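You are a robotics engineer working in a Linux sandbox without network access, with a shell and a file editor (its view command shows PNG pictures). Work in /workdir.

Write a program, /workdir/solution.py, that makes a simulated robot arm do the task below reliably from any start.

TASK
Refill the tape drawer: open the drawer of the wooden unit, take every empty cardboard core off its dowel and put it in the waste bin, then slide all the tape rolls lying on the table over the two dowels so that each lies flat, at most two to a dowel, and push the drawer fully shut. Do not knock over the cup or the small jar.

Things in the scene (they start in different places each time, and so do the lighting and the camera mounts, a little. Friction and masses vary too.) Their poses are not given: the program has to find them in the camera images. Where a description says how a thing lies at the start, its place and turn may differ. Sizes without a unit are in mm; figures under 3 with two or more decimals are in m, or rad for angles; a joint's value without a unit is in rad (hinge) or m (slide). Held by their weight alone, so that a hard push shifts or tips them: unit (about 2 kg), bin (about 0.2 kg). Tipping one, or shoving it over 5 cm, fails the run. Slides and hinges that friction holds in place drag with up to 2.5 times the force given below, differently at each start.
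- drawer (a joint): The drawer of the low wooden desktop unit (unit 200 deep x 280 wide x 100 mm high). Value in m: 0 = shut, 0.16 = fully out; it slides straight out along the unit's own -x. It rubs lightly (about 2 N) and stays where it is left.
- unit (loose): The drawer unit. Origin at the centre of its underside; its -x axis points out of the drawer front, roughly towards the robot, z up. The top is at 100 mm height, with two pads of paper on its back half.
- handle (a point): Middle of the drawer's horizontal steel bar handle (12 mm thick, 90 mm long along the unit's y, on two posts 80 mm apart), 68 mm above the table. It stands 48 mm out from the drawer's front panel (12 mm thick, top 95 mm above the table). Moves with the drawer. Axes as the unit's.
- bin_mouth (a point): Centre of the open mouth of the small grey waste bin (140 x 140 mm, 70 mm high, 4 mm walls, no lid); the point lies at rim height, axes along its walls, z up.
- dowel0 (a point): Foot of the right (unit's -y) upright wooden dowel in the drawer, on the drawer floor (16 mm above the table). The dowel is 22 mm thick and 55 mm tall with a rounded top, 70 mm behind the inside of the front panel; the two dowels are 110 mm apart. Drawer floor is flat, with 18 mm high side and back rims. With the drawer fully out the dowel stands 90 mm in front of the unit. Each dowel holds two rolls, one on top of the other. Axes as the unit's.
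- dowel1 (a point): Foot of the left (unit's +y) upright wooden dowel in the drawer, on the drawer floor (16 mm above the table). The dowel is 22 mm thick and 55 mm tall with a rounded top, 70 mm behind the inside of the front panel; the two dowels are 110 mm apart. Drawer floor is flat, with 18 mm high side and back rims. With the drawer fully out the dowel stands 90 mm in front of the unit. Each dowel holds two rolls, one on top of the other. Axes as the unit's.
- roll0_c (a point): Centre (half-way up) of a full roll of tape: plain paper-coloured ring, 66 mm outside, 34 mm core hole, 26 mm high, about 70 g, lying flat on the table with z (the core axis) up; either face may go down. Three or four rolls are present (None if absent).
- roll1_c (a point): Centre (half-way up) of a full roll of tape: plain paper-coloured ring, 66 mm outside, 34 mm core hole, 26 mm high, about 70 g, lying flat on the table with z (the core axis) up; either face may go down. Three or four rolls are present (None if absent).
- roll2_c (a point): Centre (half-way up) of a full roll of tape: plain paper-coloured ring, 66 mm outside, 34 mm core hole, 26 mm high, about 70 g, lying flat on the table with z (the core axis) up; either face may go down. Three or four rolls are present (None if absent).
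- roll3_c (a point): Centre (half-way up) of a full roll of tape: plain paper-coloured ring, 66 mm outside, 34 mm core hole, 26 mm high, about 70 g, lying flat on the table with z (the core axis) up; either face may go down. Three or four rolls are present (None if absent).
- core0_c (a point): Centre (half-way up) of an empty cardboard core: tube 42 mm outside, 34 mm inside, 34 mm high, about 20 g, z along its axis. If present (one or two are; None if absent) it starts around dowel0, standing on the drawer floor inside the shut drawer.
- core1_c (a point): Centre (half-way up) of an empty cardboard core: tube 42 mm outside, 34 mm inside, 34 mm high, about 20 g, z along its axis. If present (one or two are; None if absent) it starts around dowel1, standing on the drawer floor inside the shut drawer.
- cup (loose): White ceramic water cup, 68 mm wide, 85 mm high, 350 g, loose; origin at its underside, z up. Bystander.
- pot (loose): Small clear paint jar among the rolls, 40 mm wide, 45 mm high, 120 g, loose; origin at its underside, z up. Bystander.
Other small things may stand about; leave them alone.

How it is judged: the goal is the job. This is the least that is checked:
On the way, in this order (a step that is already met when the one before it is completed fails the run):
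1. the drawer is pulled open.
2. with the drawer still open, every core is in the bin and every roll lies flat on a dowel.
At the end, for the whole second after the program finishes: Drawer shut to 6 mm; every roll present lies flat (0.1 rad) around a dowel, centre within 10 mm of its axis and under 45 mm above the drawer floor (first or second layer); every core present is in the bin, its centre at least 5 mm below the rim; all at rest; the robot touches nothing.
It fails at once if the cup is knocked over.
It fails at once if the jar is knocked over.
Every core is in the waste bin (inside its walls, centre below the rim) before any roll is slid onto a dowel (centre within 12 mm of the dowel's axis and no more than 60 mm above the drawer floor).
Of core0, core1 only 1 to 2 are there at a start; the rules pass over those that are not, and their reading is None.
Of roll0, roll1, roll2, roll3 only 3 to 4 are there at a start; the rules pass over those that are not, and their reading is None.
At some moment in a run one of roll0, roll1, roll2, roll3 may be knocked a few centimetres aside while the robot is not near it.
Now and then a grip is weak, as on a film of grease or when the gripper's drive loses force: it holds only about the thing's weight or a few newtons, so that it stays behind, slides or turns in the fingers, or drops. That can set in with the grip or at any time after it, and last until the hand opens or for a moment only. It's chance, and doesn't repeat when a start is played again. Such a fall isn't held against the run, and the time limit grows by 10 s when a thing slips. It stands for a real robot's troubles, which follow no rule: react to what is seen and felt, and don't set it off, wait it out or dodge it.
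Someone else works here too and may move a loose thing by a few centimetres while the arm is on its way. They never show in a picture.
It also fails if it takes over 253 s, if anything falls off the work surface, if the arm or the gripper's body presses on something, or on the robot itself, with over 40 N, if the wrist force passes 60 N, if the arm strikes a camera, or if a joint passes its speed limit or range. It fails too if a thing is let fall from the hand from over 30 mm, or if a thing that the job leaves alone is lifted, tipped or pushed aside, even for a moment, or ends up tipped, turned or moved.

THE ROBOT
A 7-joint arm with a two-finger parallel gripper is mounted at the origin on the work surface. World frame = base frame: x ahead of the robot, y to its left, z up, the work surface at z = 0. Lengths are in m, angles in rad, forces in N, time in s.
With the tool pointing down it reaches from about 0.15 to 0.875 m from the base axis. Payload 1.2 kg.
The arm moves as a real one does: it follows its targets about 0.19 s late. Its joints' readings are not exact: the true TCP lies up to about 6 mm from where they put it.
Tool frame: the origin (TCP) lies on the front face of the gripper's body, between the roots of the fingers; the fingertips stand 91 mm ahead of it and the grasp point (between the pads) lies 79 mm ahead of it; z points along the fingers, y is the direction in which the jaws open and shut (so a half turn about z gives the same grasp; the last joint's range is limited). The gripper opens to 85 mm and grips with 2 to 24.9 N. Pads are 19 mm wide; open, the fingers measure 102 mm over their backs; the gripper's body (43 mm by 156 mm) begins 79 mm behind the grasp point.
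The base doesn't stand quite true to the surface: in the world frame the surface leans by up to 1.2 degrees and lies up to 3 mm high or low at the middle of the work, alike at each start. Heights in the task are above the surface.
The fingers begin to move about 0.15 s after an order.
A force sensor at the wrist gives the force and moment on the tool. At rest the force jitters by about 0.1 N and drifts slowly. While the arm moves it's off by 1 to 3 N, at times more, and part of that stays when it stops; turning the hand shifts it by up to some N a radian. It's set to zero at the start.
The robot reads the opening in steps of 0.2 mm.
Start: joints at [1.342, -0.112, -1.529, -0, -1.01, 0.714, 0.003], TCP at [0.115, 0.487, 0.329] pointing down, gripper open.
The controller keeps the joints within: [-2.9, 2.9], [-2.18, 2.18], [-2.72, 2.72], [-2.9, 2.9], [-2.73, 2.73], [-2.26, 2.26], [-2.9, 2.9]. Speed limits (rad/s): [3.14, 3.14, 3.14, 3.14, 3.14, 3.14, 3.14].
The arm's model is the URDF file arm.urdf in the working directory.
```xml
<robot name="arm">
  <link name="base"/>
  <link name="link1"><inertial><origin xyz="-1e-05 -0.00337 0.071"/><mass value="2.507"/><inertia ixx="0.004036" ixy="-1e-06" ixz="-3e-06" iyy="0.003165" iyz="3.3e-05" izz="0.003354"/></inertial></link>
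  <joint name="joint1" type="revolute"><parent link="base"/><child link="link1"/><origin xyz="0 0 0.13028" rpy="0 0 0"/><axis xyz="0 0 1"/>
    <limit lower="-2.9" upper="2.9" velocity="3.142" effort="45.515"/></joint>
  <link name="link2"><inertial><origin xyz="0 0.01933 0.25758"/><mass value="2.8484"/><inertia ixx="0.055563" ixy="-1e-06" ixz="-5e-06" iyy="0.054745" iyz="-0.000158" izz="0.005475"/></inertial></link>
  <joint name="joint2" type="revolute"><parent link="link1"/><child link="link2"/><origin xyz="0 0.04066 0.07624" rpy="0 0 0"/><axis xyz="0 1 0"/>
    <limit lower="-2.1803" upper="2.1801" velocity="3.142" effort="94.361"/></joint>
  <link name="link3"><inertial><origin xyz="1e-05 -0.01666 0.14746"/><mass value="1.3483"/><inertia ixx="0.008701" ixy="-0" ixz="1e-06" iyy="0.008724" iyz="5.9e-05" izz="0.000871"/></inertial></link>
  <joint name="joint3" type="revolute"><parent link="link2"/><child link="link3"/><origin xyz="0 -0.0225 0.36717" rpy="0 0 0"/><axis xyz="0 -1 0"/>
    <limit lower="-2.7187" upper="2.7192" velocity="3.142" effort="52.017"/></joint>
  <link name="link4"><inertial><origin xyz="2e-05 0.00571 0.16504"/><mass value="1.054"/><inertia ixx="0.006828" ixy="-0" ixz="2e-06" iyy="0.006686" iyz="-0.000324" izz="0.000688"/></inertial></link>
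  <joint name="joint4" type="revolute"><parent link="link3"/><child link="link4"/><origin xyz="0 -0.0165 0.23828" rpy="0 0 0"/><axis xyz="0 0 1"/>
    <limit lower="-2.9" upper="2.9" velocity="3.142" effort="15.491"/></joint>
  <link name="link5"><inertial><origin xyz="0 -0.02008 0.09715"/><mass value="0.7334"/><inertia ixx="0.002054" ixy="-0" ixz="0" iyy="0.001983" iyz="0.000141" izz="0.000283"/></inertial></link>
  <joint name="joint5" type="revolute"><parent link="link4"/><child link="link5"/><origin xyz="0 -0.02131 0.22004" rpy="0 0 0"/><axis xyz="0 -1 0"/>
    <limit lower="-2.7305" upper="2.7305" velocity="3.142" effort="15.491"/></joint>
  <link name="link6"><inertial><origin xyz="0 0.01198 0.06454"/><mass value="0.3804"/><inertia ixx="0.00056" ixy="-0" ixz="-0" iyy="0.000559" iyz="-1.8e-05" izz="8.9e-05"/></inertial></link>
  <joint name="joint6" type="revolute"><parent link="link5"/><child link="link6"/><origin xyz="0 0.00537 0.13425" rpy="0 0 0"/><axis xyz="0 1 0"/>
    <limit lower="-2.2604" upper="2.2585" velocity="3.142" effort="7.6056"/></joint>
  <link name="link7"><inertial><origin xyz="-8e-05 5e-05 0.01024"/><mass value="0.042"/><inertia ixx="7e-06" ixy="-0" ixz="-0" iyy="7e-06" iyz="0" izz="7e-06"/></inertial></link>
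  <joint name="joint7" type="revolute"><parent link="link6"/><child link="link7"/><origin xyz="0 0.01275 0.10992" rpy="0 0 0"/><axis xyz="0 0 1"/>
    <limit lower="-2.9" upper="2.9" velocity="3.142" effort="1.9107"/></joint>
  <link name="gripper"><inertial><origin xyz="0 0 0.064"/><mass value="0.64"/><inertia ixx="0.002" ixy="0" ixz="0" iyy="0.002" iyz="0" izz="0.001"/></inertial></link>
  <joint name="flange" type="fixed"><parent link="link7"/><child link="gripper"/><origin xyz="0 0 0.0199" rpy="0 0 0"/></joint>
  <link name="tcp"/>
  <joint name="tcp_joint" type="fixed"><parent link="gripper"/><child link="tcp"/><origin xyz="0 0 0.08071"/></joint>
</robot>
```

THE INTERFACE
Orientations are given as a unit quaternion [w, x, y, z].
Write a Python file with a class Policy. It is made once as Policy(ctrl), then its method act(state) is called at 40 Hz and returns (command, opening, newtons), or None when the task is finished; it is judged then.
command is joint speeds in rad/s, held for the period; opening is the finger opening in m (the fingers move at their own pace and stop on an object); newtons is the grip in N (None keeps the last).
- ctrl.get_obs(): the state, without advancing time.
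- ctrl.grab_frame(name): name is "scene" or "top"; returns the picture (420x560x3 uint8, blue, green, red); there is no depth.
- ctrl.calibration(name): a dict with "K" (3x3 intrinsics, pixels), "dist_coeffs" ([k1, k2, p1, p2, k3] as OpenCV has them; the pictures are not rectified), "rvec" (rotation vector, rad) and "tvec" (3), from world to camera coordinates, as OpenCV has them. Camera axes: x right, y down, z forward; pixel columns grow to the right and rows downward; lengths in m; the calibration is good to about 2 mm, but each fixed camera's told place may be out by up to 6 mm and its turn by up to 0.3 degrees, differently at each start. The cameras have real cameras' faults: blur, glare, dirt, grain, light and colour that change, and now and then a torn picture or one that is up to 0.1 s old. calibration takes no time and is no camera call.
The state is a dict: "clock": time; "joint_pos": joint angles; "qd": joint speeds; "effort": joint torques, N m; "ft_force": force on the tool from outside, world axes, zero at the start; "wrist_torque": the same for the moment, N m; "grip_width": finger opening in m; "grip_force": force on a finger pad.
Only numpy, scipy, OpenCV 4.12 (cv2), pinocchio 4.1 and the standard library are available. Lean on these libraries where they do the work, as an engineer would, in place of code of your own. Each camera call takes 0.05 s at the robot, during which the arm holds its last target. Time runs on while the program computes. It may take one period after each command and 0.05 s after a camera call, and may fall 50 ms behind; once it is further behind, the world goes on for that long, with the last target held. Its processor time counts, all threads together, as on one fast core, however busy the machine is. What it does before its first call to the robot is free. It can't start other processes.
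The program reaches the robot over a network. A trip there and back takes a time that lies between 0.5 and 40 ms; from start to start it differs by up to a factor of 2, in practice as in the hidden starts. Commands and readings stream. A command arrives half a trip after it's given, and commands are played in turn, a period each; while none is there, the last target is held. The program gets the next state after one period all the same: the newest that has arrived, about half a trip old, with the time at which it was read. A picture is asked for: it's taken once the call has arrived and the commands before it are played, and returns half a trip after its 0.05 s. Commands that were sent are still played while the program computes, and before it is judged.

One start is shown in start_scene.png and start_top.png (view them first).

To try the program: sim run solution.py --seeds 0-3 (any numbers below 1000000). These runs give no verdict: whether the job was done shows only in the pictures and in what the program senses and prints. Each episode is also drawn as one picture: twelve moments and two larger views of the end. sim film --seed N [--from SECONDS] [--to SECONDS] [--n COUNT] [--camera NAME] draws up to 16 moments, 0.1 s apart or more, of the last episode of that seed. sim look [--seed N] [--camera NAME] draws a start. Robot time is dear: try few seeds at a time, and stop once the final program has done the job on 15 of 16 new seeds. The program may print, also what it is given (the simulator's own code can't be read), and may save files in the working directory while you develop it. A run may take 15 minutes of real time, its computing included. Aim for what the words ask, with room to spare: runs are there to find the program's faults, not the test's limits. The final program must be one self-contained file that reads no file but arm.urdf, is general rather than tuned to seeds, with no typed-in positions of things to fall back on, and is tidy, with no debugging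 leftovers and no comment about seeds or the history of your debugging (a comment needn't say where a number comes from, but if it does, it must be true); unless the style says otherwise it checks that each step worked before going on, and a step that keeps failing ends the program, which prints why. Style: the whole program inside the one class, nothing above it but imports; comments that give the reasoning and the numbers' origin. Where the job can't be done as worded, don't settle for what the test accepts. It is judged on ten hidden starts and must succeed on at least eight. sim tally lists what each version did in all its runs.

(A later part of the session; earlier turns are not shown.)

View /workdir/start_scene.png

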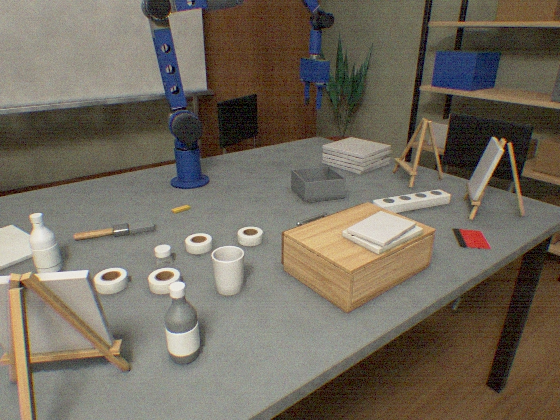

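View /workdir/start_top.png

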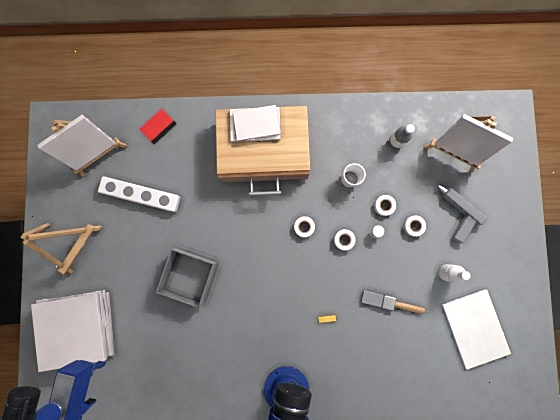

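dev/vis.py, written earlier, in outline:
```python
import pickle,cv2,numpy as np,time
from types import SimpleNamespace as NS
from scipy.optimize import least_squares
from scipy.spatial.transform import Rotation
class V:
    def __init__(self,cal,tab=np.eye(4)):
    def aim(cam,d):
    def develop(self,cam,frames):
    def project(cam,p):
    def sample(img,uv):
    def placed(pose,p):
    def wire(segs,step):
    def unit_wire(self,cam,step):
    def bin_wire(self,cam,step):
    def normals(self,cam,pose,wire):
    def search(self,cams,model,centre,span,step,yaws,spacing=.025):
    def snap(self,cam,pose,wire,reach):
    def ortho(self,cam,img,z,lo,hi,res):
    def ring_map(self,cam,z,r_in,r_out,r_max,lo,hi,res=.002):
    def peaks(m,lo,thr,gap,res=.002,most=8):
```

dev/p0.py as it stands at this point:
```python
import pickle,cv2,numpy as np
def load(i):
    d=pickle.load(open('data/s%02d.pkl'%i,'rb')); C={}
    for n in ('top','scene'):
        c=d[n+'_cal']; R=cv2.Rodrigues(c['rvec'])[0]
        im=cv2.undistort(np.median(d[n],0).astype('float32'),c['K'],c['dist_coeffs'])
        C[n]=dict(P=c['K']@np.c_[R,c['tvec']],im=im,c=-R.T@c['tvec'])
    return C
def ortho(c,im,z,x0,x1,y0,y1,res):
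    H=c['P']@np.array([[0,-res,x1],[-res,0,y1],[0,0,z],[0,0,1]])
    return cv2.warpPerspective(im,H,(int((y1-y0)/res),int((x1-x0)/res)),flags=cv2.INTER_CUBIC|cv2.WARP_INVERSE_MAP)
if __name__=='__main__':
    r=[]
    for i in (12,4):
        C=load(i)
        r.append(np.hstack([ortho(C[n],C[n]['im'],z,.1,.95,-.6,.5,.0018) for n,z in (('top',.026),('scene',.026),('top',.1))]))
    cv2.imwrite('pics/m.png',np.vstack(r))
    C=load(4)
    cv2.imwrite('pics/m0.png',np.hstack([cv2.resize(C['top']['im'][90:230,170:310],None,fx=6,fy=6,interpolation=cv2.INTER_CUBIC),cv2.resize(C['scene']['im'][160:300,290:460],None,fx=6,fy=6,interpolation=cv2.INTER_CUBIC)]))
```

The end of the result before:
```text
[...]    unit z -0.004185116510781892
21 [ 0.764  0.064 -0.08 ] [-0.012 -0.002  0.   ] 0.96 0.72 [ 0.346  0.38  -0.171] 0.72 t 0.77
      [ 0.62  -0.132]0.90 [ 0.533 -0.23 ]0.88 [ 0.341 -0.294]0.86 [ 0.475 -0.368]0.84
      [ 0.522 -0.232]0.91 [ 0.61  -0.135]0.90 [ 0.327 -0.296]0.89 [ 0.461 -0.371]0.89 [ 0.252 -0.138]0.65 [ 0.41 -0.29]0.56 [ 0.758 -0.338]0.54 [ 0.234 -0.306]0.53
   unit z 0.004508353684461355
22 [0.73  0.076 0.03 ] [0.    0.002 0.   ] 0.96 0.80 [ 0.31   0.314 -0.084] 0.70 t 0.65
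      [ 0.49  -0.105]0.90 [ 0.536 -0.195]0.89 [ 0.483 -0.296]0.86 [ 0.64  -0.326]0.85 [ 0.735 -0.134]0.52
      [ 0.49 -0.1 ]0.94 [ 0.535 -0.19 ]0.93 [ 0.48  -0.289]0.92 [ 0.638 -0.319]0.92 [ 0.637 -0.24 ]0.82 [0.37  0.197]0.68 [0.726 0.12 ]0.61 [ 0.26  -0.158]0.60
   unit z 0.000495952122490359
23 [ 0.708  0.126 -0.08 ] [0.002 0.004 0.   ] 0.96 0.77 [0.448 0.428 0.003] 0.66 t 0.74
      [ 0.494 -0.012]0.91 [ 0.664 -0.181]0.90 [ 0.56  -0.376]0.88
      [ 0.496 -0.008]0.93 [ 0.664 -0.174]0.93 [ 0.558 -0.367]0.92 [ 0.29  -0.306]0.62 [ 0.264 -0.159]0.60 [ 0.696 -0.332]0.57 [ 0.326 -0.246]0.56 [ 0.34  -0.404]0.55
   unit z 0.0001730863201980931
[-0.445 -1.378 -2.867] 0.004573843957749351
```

```bash
cd /workdir; cat > dev/explore.py <<'E'
import sys; sys.path.insert(0,'/workdir/dev')
import numpy as np, pinocchio as pin, pickle, cv2, time
from vis import V
class Policy:
    DT=.025
    def __init__(s,ctrl):
        s.ctrl=ctrl; s.model=pin.buildModelFromUrdf('arm.urdf'); s.data=s.model.createData(); s.f=s.model.getFrameId('tcp')
        s.v=V({n:ctrl.calibration(n) for n in ('top','scene')}); s.log=[]; s.pics=[]; s.script=s.run(); s.w=.085; s.N=10; s.tag=''
    def act(s,st):
        s.st=st
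        try: r=next(s.script)
        except StopIteration: r=None
        if r is None:
            f='data/e_%d.pkl'%(time.time()*1e3); pickle.dump((s.log,s.pics,{n:s.ctrl.calibration(n) for n in ('top','scene')}),open(f,'wb')); print(f)
        return r
    def fk(s,q):
        pin.framesForwardKinematics(s.model,s.data,q); M=s.data.oMf[s.f]
        return M.translation+.091*M.rotation[:,2],M.rotation.copy()
    def tick(s):
        c,n=np.cos(s.pose[3]),np.sin(s.pose[3]); R=np.array([[-n,c,0],[c,n,0],[0,0,-1.]])
        q=s.q+.01*(s.q0-s.q)*[0,1,1,1,1,1,0]
        for _ in range(3):
            J=pin.computeFrameJacobian(s.model,s.data,q,s.f,pin.LOCAL_WORLD_ALIGNED); M=pin.updateFramePlacement(s.model,s.data,s.f)
            pin.framesForwardKinematics(s.model,s.data,q); M=s.data.oMf[s.f]
            e=np.r_[s.pose[:3]-.091*R[:,2]-M.translation,pin.log3(R@M.rotation.T)]
            q=q+J.T@np.linalg.solve(J@J.T+1e-5*np.eye(6),e)
        cmd=np.clip((q-s.q)/s.DT,-2.5,2.5); s.q=s.q+cmd*s.DT
        st=s.st
        s.log.append((s.tag,st['clock'],s.pose.copy(),s.fk(st['joint_pos'])[0],st['ft_force'],st['wrist_torque'],st['grip_width'],st['grip_force'],s.q.copy(),st['joint_pos'],s.w))
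        yield cmd,s.w,s.N
    def wait(s,t):
        for _ in range(round(t/s.DT)): yield from s.tick()
    def go(s,p,v=.35):
        a=s.pose.copy(); d=np.array(p)-a; T=max(np.linalg.norm(d[:3])/v,abs(d[3])/1.5)*1.3+.3; n=int(T/s.DT)
        for i in range(1,n+1):
            u=i/n; s.pose=a+d*(u**3*(10-15*u+6*u*u)); yield from s.tick()
    def creep(s,d,L,v,F):
        f0=s.st['ft_force'].copy()
        for i in range(int(L/v/s.DT)):
            s.pose[:3]+=np.array(d)*v*s.DT; yield from s.tick()
            if -(s.st['ft_force']-f0)@d>F: return True
    def look(s):
        d={'tag':s.tag,'st':s.st}
        for c in s.v.cams:
            d[c.name]=[s.ctrl.grab_frame(c.name) for _ in range(3)]; s.v.develop(c,d[c.name])
        s.pics.append(d)
    def run(s):
        s.q=s.st['joint_pos'].copy(); s.q0=s.q.copy(); s.q0[3]=0
        p,R=s.fk(s.q); s.pose=np.r_[p,np.arctan2(R[1,1],R[0,1])]; print(s.pose,R)
        s.look(); v=s.v; c=v.cams[0]
        u,_=v.search([c],v.unit_wire,np.array([.68,.05,0]),(.18,.25),.01,np.arange(-.36,.37,.06))
        u,_=v.search([c],v.unit_wire,u,.012,.002,np.arange(-.05,.051,.01),.012); print(u)
        U=lambda x,y,z:v.placed(u,np.array([[x,y,z]]))[0]
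        y0=u[2]+np.round((s.pose[3]-1.34-u[2])/np.pi)*np.pi; print(y0)
        s.tag='move'
        yield from s.go([.3,.15,.2,y0])
        for k,(x,y) in enumerate([(.28,.15),(.5,.12),(.25,-.03)]):
            s.tag='move'; yield from s.go([x,y,.1 if k else .15,y0]); yield from s.go([x,y,.025,y0]); s.tag='rest%d'%k; yield from s.wait(.8)
            s.tag='touch%d'%k; yield from s.creep([0,0,-1.],.04,.015,3); yield from s.wait(.8); s.look()
            s.tag='move'; yield from s.go([x,y,.12,y0])
        s.w=.044
        yield from s.go([*U(-.16,0,.12),y0]); yield from s.wait(.4); s.look()
        s.tag='down'; yield from s.creep([0,0,-1.],.064,.04,5); yield from s.wait(.6)
        s.tag='close'; s.w=0; s.N=3; yield from s.wait(1.5); s.look()
        ex=np.array([np.cos(u[2]),np.sin(u[2]),0])
        s.tag='pull'; yield from s.creep(-ex,.015,.03,20); s.N=20; yield from s.creep(-ex,.125,.08,20); yield from s.wait(.3)
        s.tag='stop'; yield from s.creep(-ex,.035,.012,4); yield from s.wait(.8); s.look()
        s.tag='open'; s.w=.044; yield from s.wait(1)
        s.tag='move'; yield from s.go(s.pose+[0,0,.08,0]); yield from s.go([.25,.05,.16,y0]); yield from s.wait(.4); s.look()
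        s.w=.085; y1=y0+np.pi/2
        yield from s.go([*U(-.19,-.055,.13),y1]); yield from s.wait(.5); s.look()
        s.tag='down2'; yield from s.creep([0,0,-1.],.1,.04,5); yield from s.wait(.6)
        s.tag='close2'; s.w=0; s.N=2; yield from s.wait(2); s.look()
        s.w=.085; yield from s.wait(1)
E
sim run dev/explore.py --seeds 4; ls pics
```

```text
seed 4: ran (47.5 s)
  peaks (forces smoothed over 0.04 s; joint_speed as a share of its limit): {'wrist_N': 12.99, 'joint_speed': 0.55}
  printed:
    [0.11357963 0.48400413 0.23350868 2.91078752] [[-2.28747139e-01 -9.73482526e-01 -2.55304221e-03]
     [-9.73422469e-01  2.28761386e-01 -1.08132293e-02]
     [ 1.11105272e-02  1.16933877e-05 -9.99938276e-01]]
    [ 0.73  0.15 -0.09]
    3.0515926535897933
    data/e_1799218882105.pkl
seed 4 drawn, picture: /workdir/pics/film_27_4.png
1 run
film_27_4.png
look_1.png
look_2.png
look_3.png
look_4.png
m.png
m0.png
m1.png
scene.png
top.png
```

View /workdir/pics/film_27_4.png

```bash
cd /workdir; cat > dev/plot.py <<'E'
import cv2,numpy as np
def plot(t,rows,name,W=1700,H=170,marks=()):
    out=[]
    for lab,y in rows:
        y=np.array(y,float).reshape(len(t),-1); im=np.full((H,W,3),255,np.uint8); lo,hi=y.min(),y.max()+1e-9
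        X=lambda a:(50+(a-t[0])/(t[-1]-t[0])*(W-60))
        Y=lambda a:H-8-(a-lo)/(hi-lo)*(H-16)
        st=max(1,round((t[-1]-t[0])/40))
        for k in range(int(t[0])+1,int(t[-1])+1,st): cv2.line(im,(int(X(k)),0),(int(X(k)),H),(230,230,230)); cv2.putText(im,str(k),(int(X(k)),H-2),0,.35,(0,0,0))
        cv2.line(im,(0,int(Y(0))),(W,int(Y(0))),(200,200,200))
        for j in range(y.shape[1]): cv2.polylines(im,[np.c_[X(t),Y(y[:,j])].astype(np.int32)],False,[(0,0,255),(0,160,0),(255,0,0),(0,0,0),(200,0,200),(0,200,200),(200,200,0)][j],1,cv2.LINE_AA)
        cv2.putText(im,'%s %.4g'%(lab,hi),(2,12),0,.45,(0,0,0)); cv2.putText(im,'%.4g'%lo,(2,H-10),0,.45,(0,0,0)); im[-1]=0; out.append(im)
    cv2.imwrite(name,np.vstack(out))
E
cat > dev/a.py <<'E'
import pickle,glob,numpy as np,cv2
from plot import plot
np.set_printoptions(precision=4,suppress=True,linewidth=200)
log,pics,cal=pickle.load(open(sorted(glob.glob('data/e_*'))[-1],'rb'))
tag,t,pose,p,F,T,w,gf,qc,q,wc=[np.array(x) for x in zip(*log)]
plot(t,[('p',p),('err mm',np.clip(1000*(p-pose[:,:3]),-8,8)),('F',F),('T',T),('w',np.c_[w,wc]),('gf',gf),('q',q)],'pics/m.png')
for i in range(len(t)):
    if i==len(t)-1 or tag[i]!=tag[i+1]: print(tag[i],'%.2f'%t[i],pose[i],1000*(p[i]-pose[i,:3]),F[i],w[i],q[i]-qc[i])
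i=np.where(tag=='touch0')[0]
for k in i[-55::2]: print(t[k],pose[k,2].round(4),p[k],F[k])
ims=[np.vstack([cv2.resize(np.median(d['top'],0).astype('uint8')[80:290,150:330],None,fx=2.4,fy=2.4,interpolation=2),cv2.resize(np.median(d['scene'],0).astype('uint8')[100:290,230:410],None,fx=2.4,fy=2.4,interpolation=2)]) for d in [pics[k] for k in (4,-3,-2,-1)]]
cv2.imwrite('pics/m0.png',np.hstack(ims))
E
python3 dev/a.py
```

View /workdir/pics/m.png

View /workdir/pics/m0.png

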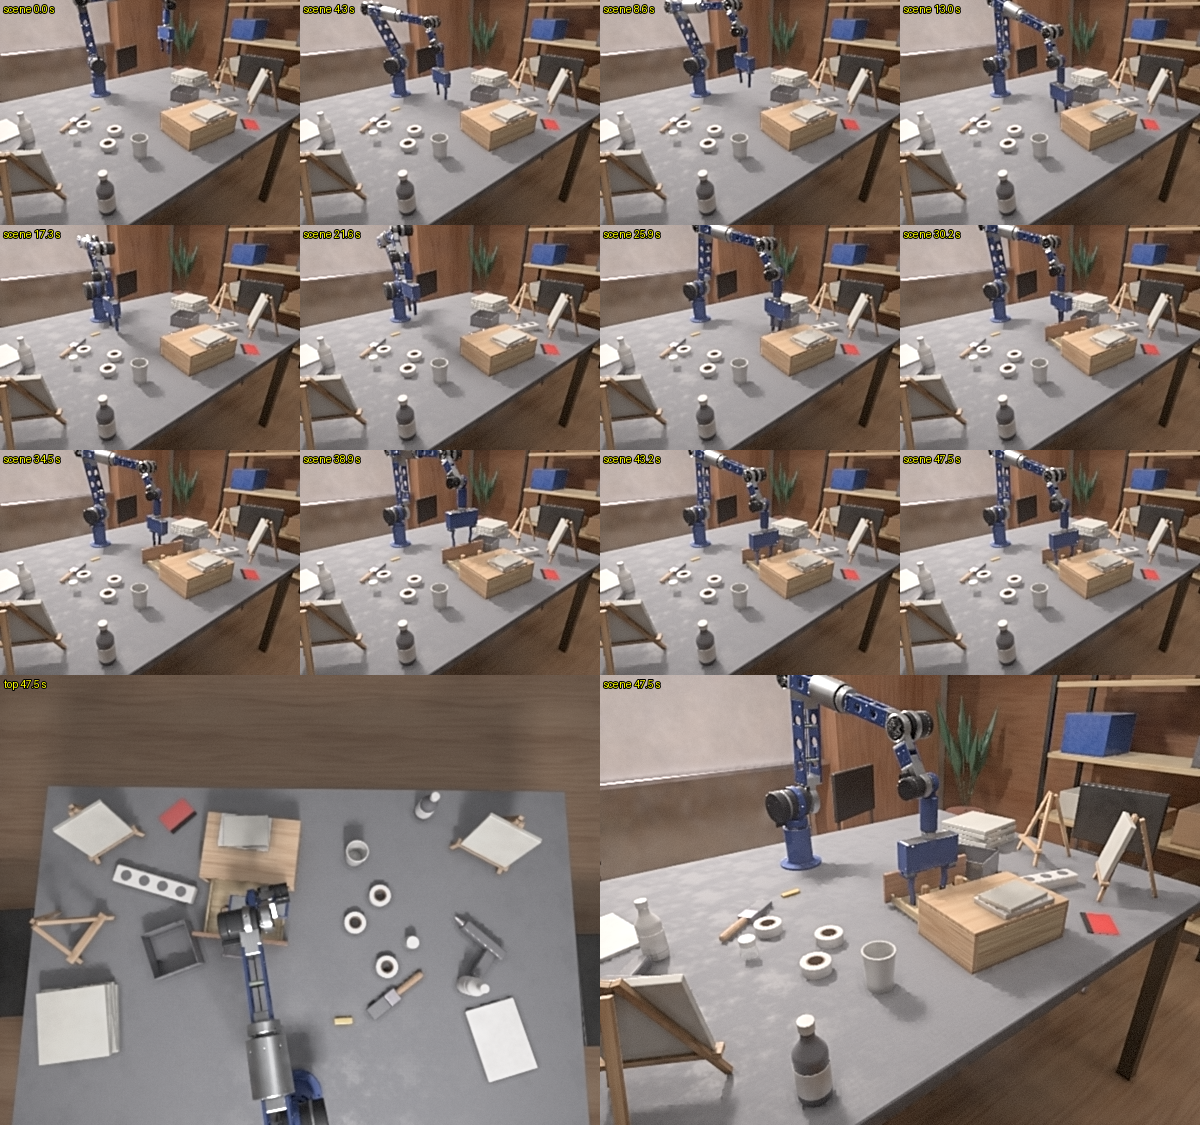

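```text
move 3.26 [0.28   0.15   0.025  3.0516] [ 3.7704  2.448  24.2325] [ 0.6477 -0.4176 -0.9888] 0.084534 [ 0.0005 -0.0242  0.0345  0.0005 -0.0173  0.03   -0.0006]
rest0 4.06 [0.28   0.15   0.025  3.0516] [4.5939 1.988  3.8079] [ 0.1506  0.0489 -0.0079] 0.084534 [-0.0013 -0.0039  0.0044 -0.      0.007   0.0031 -0.0002]
touch0 6.98 [ 0.28    0.15   -0.0069  3.0516] [4.4281 1.896  6.0621] [-2.4916 -1.598  12.6209] 0.084534 [-0.0013 -0.0062  0.0081 -0.0001  0.0032  0.0073 -0.0002]
move 9.74 [0.5    0.12   0.025  3.0516] [ 3.9976  0.1343 24.9231] [-0.0486 -0.712   0.1384] 0.084534 [-0.0015 -0.0234  0.0271 -0.0001 -0.0132  0.0298 -0.    ]
rest1 10.54 [0.5    0.12   0.025  3.0516] [4.8504 0.3387 4.5705] [-0.0493 -0.2502  0.259 ] 0.084534 [-0.0015 -0.0038  0.0045 -0.0001  0.0058  0.0027 -0.0002]
touch1 13.54 [ 0.5     0.12   -0.008   3.0516] [4.9354 0.5793 7.5373] [-2.4754 -0.7678 10.4671] 0.084534 [-0.0012 -0.007   0.0077  0.      0.0028  0.0071 -0.0003]
move 16.57 [ 0.25   -0.03    0.025   3.0516] [ 4.0573 -0.6463 23.8736] [ 0.5105 -1.6171 -0.7977] 0.084534 [-0.0008 -0.0187  0.0395  0.     -0.0169  0.03    0.0002]
rest2 17.38 [ 0.25   -0.03    0.025   3.0516] [ 4.344  -0.7739  3.3934] [-0.0374 -0.0871  0.168 ] 0.084534 [-0.0012 -0.0044  0.0039  0.0001  0.0072  0.0041 -0.0003]
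touch2 20.20 [ 0.25   -0.03   -0.0054  3.0516] [ 4.5456 -0.8824  6.2891] [-1.813   0.1593  9.4841] 0.084534 [-0.0013 -0.0094  0.0076 -0.0001  0.0036  0.0087 -0.    ]
move 23.33 [0.5706 0.1644 0.12   3.0516] [ 4.1978 -1.6305  5.1317] [ 0.2834 -0.8355 -0.1412] 0.044004 [-0.004  -0.0043  0.0041 -0.0008  0.0046  0.0016  0.0001]
down 25.83 [0.5706 0.1644 0.056  3.0516] [4.4414 0.5644 5.0451] [ 0.0891 -0.1307 -0.0617] 0.044004 [-0.0012 -0.0038  0.0046 -0.      0.0054  0.0024 -0.0003]
close 27.33 [0.5706 0.1644 0.056  3.0516] [4.8208 0.9177 4.9976] [3.2769 0.1737 2.2851] 0.011773 [-0.0011 -0.0032  0.005   0.0006  0.0061  0.0023 -0.0006]
pull 29.99 [0.4322 0.1769 0.056  3.0516] [4.6753 0.3511 3.8461] [2.9353 0.116  2.0777] 0.011387 [-0.002  -0.001   0.0061 -0.0012  0.0049  0.0029 -0.0013]
stop 33.69 [0.3976 0.18   0.056  3.0516] [6.1493 2.2841 4.5843] [ 5.4084 -0.6932 -0.3075] 0.011387 [-0.0012 -0.0036  0.005   0.0001  0.0077 -0.0007  0.0007]
open 35.00 [0.3976 0.18   0.056  3.0516] [2.4666 0.7275 2.8608] [ 0.1642 -0.3015 -0.1659] 0.044004 [-0.0012 -0.0035  0.0022  0.0004  0.0044  0.0031 -0.0001]
move 39.46 [0.5358 0.1123 0.13   4.6224] [ 3.6454 -0.2473  4.6548] [ 0.9316 -0.4019 -0.1137] 0.084534 [-0.0015 -0.0042  0.0036 -0.0005  0.0056  0.0023 -0.0009]
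down2 42.87 [0.5358 0.1123 0.03   4.6224] [4.703  0.3505 4.7312] [ 1.3254 -0.44    0.0513] 0.084534 [-0.0011 -0.0038  0.0045 -0.      0.0057  0.0026 -0.0002]
close2 46.17 [0.5358 0.1123 0.03   4.6224] [ 3.6034 -4.0474  4.2293] [ 1.0383 -0.4208 -0.1968] 0.084534 [-0.0083 -0.0035  0.0042 -0.0004  0.0035  0.0054 -0.0022]
5.6333 0.0014 [0.2843 0.1519 0.008 ] [ 0.2453 -0.0398  0.0972]
5.6833 0.0006 [0.2843 0.1518 0.0073] [ 0.1488 -0.0467  0.1377]
5.7333 -0.0001 [0.2843 0.1518 0.0065] [ 0.2985 -0.3416  0.1069]
5.7833 -0.0009 [0.2844 0.1519 0.0058] [ 0.1201 -0.1662  0.1276]
5.8333 -0.0016 [0.2844 0.1519 0.005 ] [ 0.1346 -0.3647  0.1832]
5.8833 -0.0024 [0.2843 0.1519 0.0042] [-0.0967 -0.2405  0.0429]
5.9333 -0.0031 [0.2844 0.1518 0.0035] [-0.0512 -0.206   0.0432]
5.9833 -0.0039 [0.2844 0.1519 0.0027] [ 0.1516 -0.2943  0.1248]
6.0333 -0.0046 [0.2844 0.1519 0.002 ] [ 0.3503 -0.3001 -0.0387]
6.0833 -0.0054 [0.2844 0.1519 0.0013] [ 0.1602 -0.1921  0.0557]
6.1333 -0.0061 [0.2844 0.1519 0.0005] [ 0.134   0.0177 -0.0834]
6.1833 -0.0069 [ 0.2844  0.1519 -0.0003] [ 0.1634 -0.2416  0.1625]
6.2333 -0.0069 [ 0.2844  0.1519 -0.0006] [-0.4487 -0.5128  3.7539]
6.2833 -0.0069 [ 0.2844  0.1519 -0.0007] [-1.5173 -0.9463  7.5426]
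6.3333 -0.0069 [ 0.2844  0.1519 -0.0008] [-1.9015 -1.0437  9.6691]
6.3833 -0.0069 [ 0.2845  0.1519 -0.0008] [-1.8791 -1.3444 10.7609]
6.4333 -0.0069 [ 0.2844  0.1519 -0.0008] [-2.1653 -1.5421 11.3266]
6.4833 -0.0069 [ 0.2844  0.1519 -0.0008] [-2.3132 -1.3975 11.5496]
6.5333 -0.0069 [ 0.2844  0.1519 -0.0008] [-2.3353 -1.579  11.8203]
6.5833 -0.0069 [ 0.2844  0.1519 -0.0008] [-2.429  -1.5432 11.9158]
6.6333 -0.0069 [ 0.2844  0.1519 -0.0008] [-2.4549 -1.6166 12.0676]
6.6833 -0.0069 [ 0.2845  0.1519 -0.0008] [-2.5184 -1.4673 12.1536]
6.7333 -0.0069 [ 0.2844  0.1519 -0.0008] [-2.2966 -1.435  12.1153]
6.7833 -0.0069 [ 0.2845  0.1519 -0.0008] [-2.5426 -1.4544 12.3473]
6.8333 -0.0069 [ 0.2844  0.1519 -0.0008] [-2.5143 -1.5788 12.236 ]
6.8833 -0.0069 [ 0.2844  0.1519 -0.0008] [-2.4104 -1.5851 12.408 ]
6.9333 -0.0069 [ 0.2844  0.1519 -0.0008] [-2.424  -1.4465 12.3739]
6.9833 -0.0069 [ 0.2844  0.1519 -0.0008] [-2.4916 -1.598  12.6209]
```

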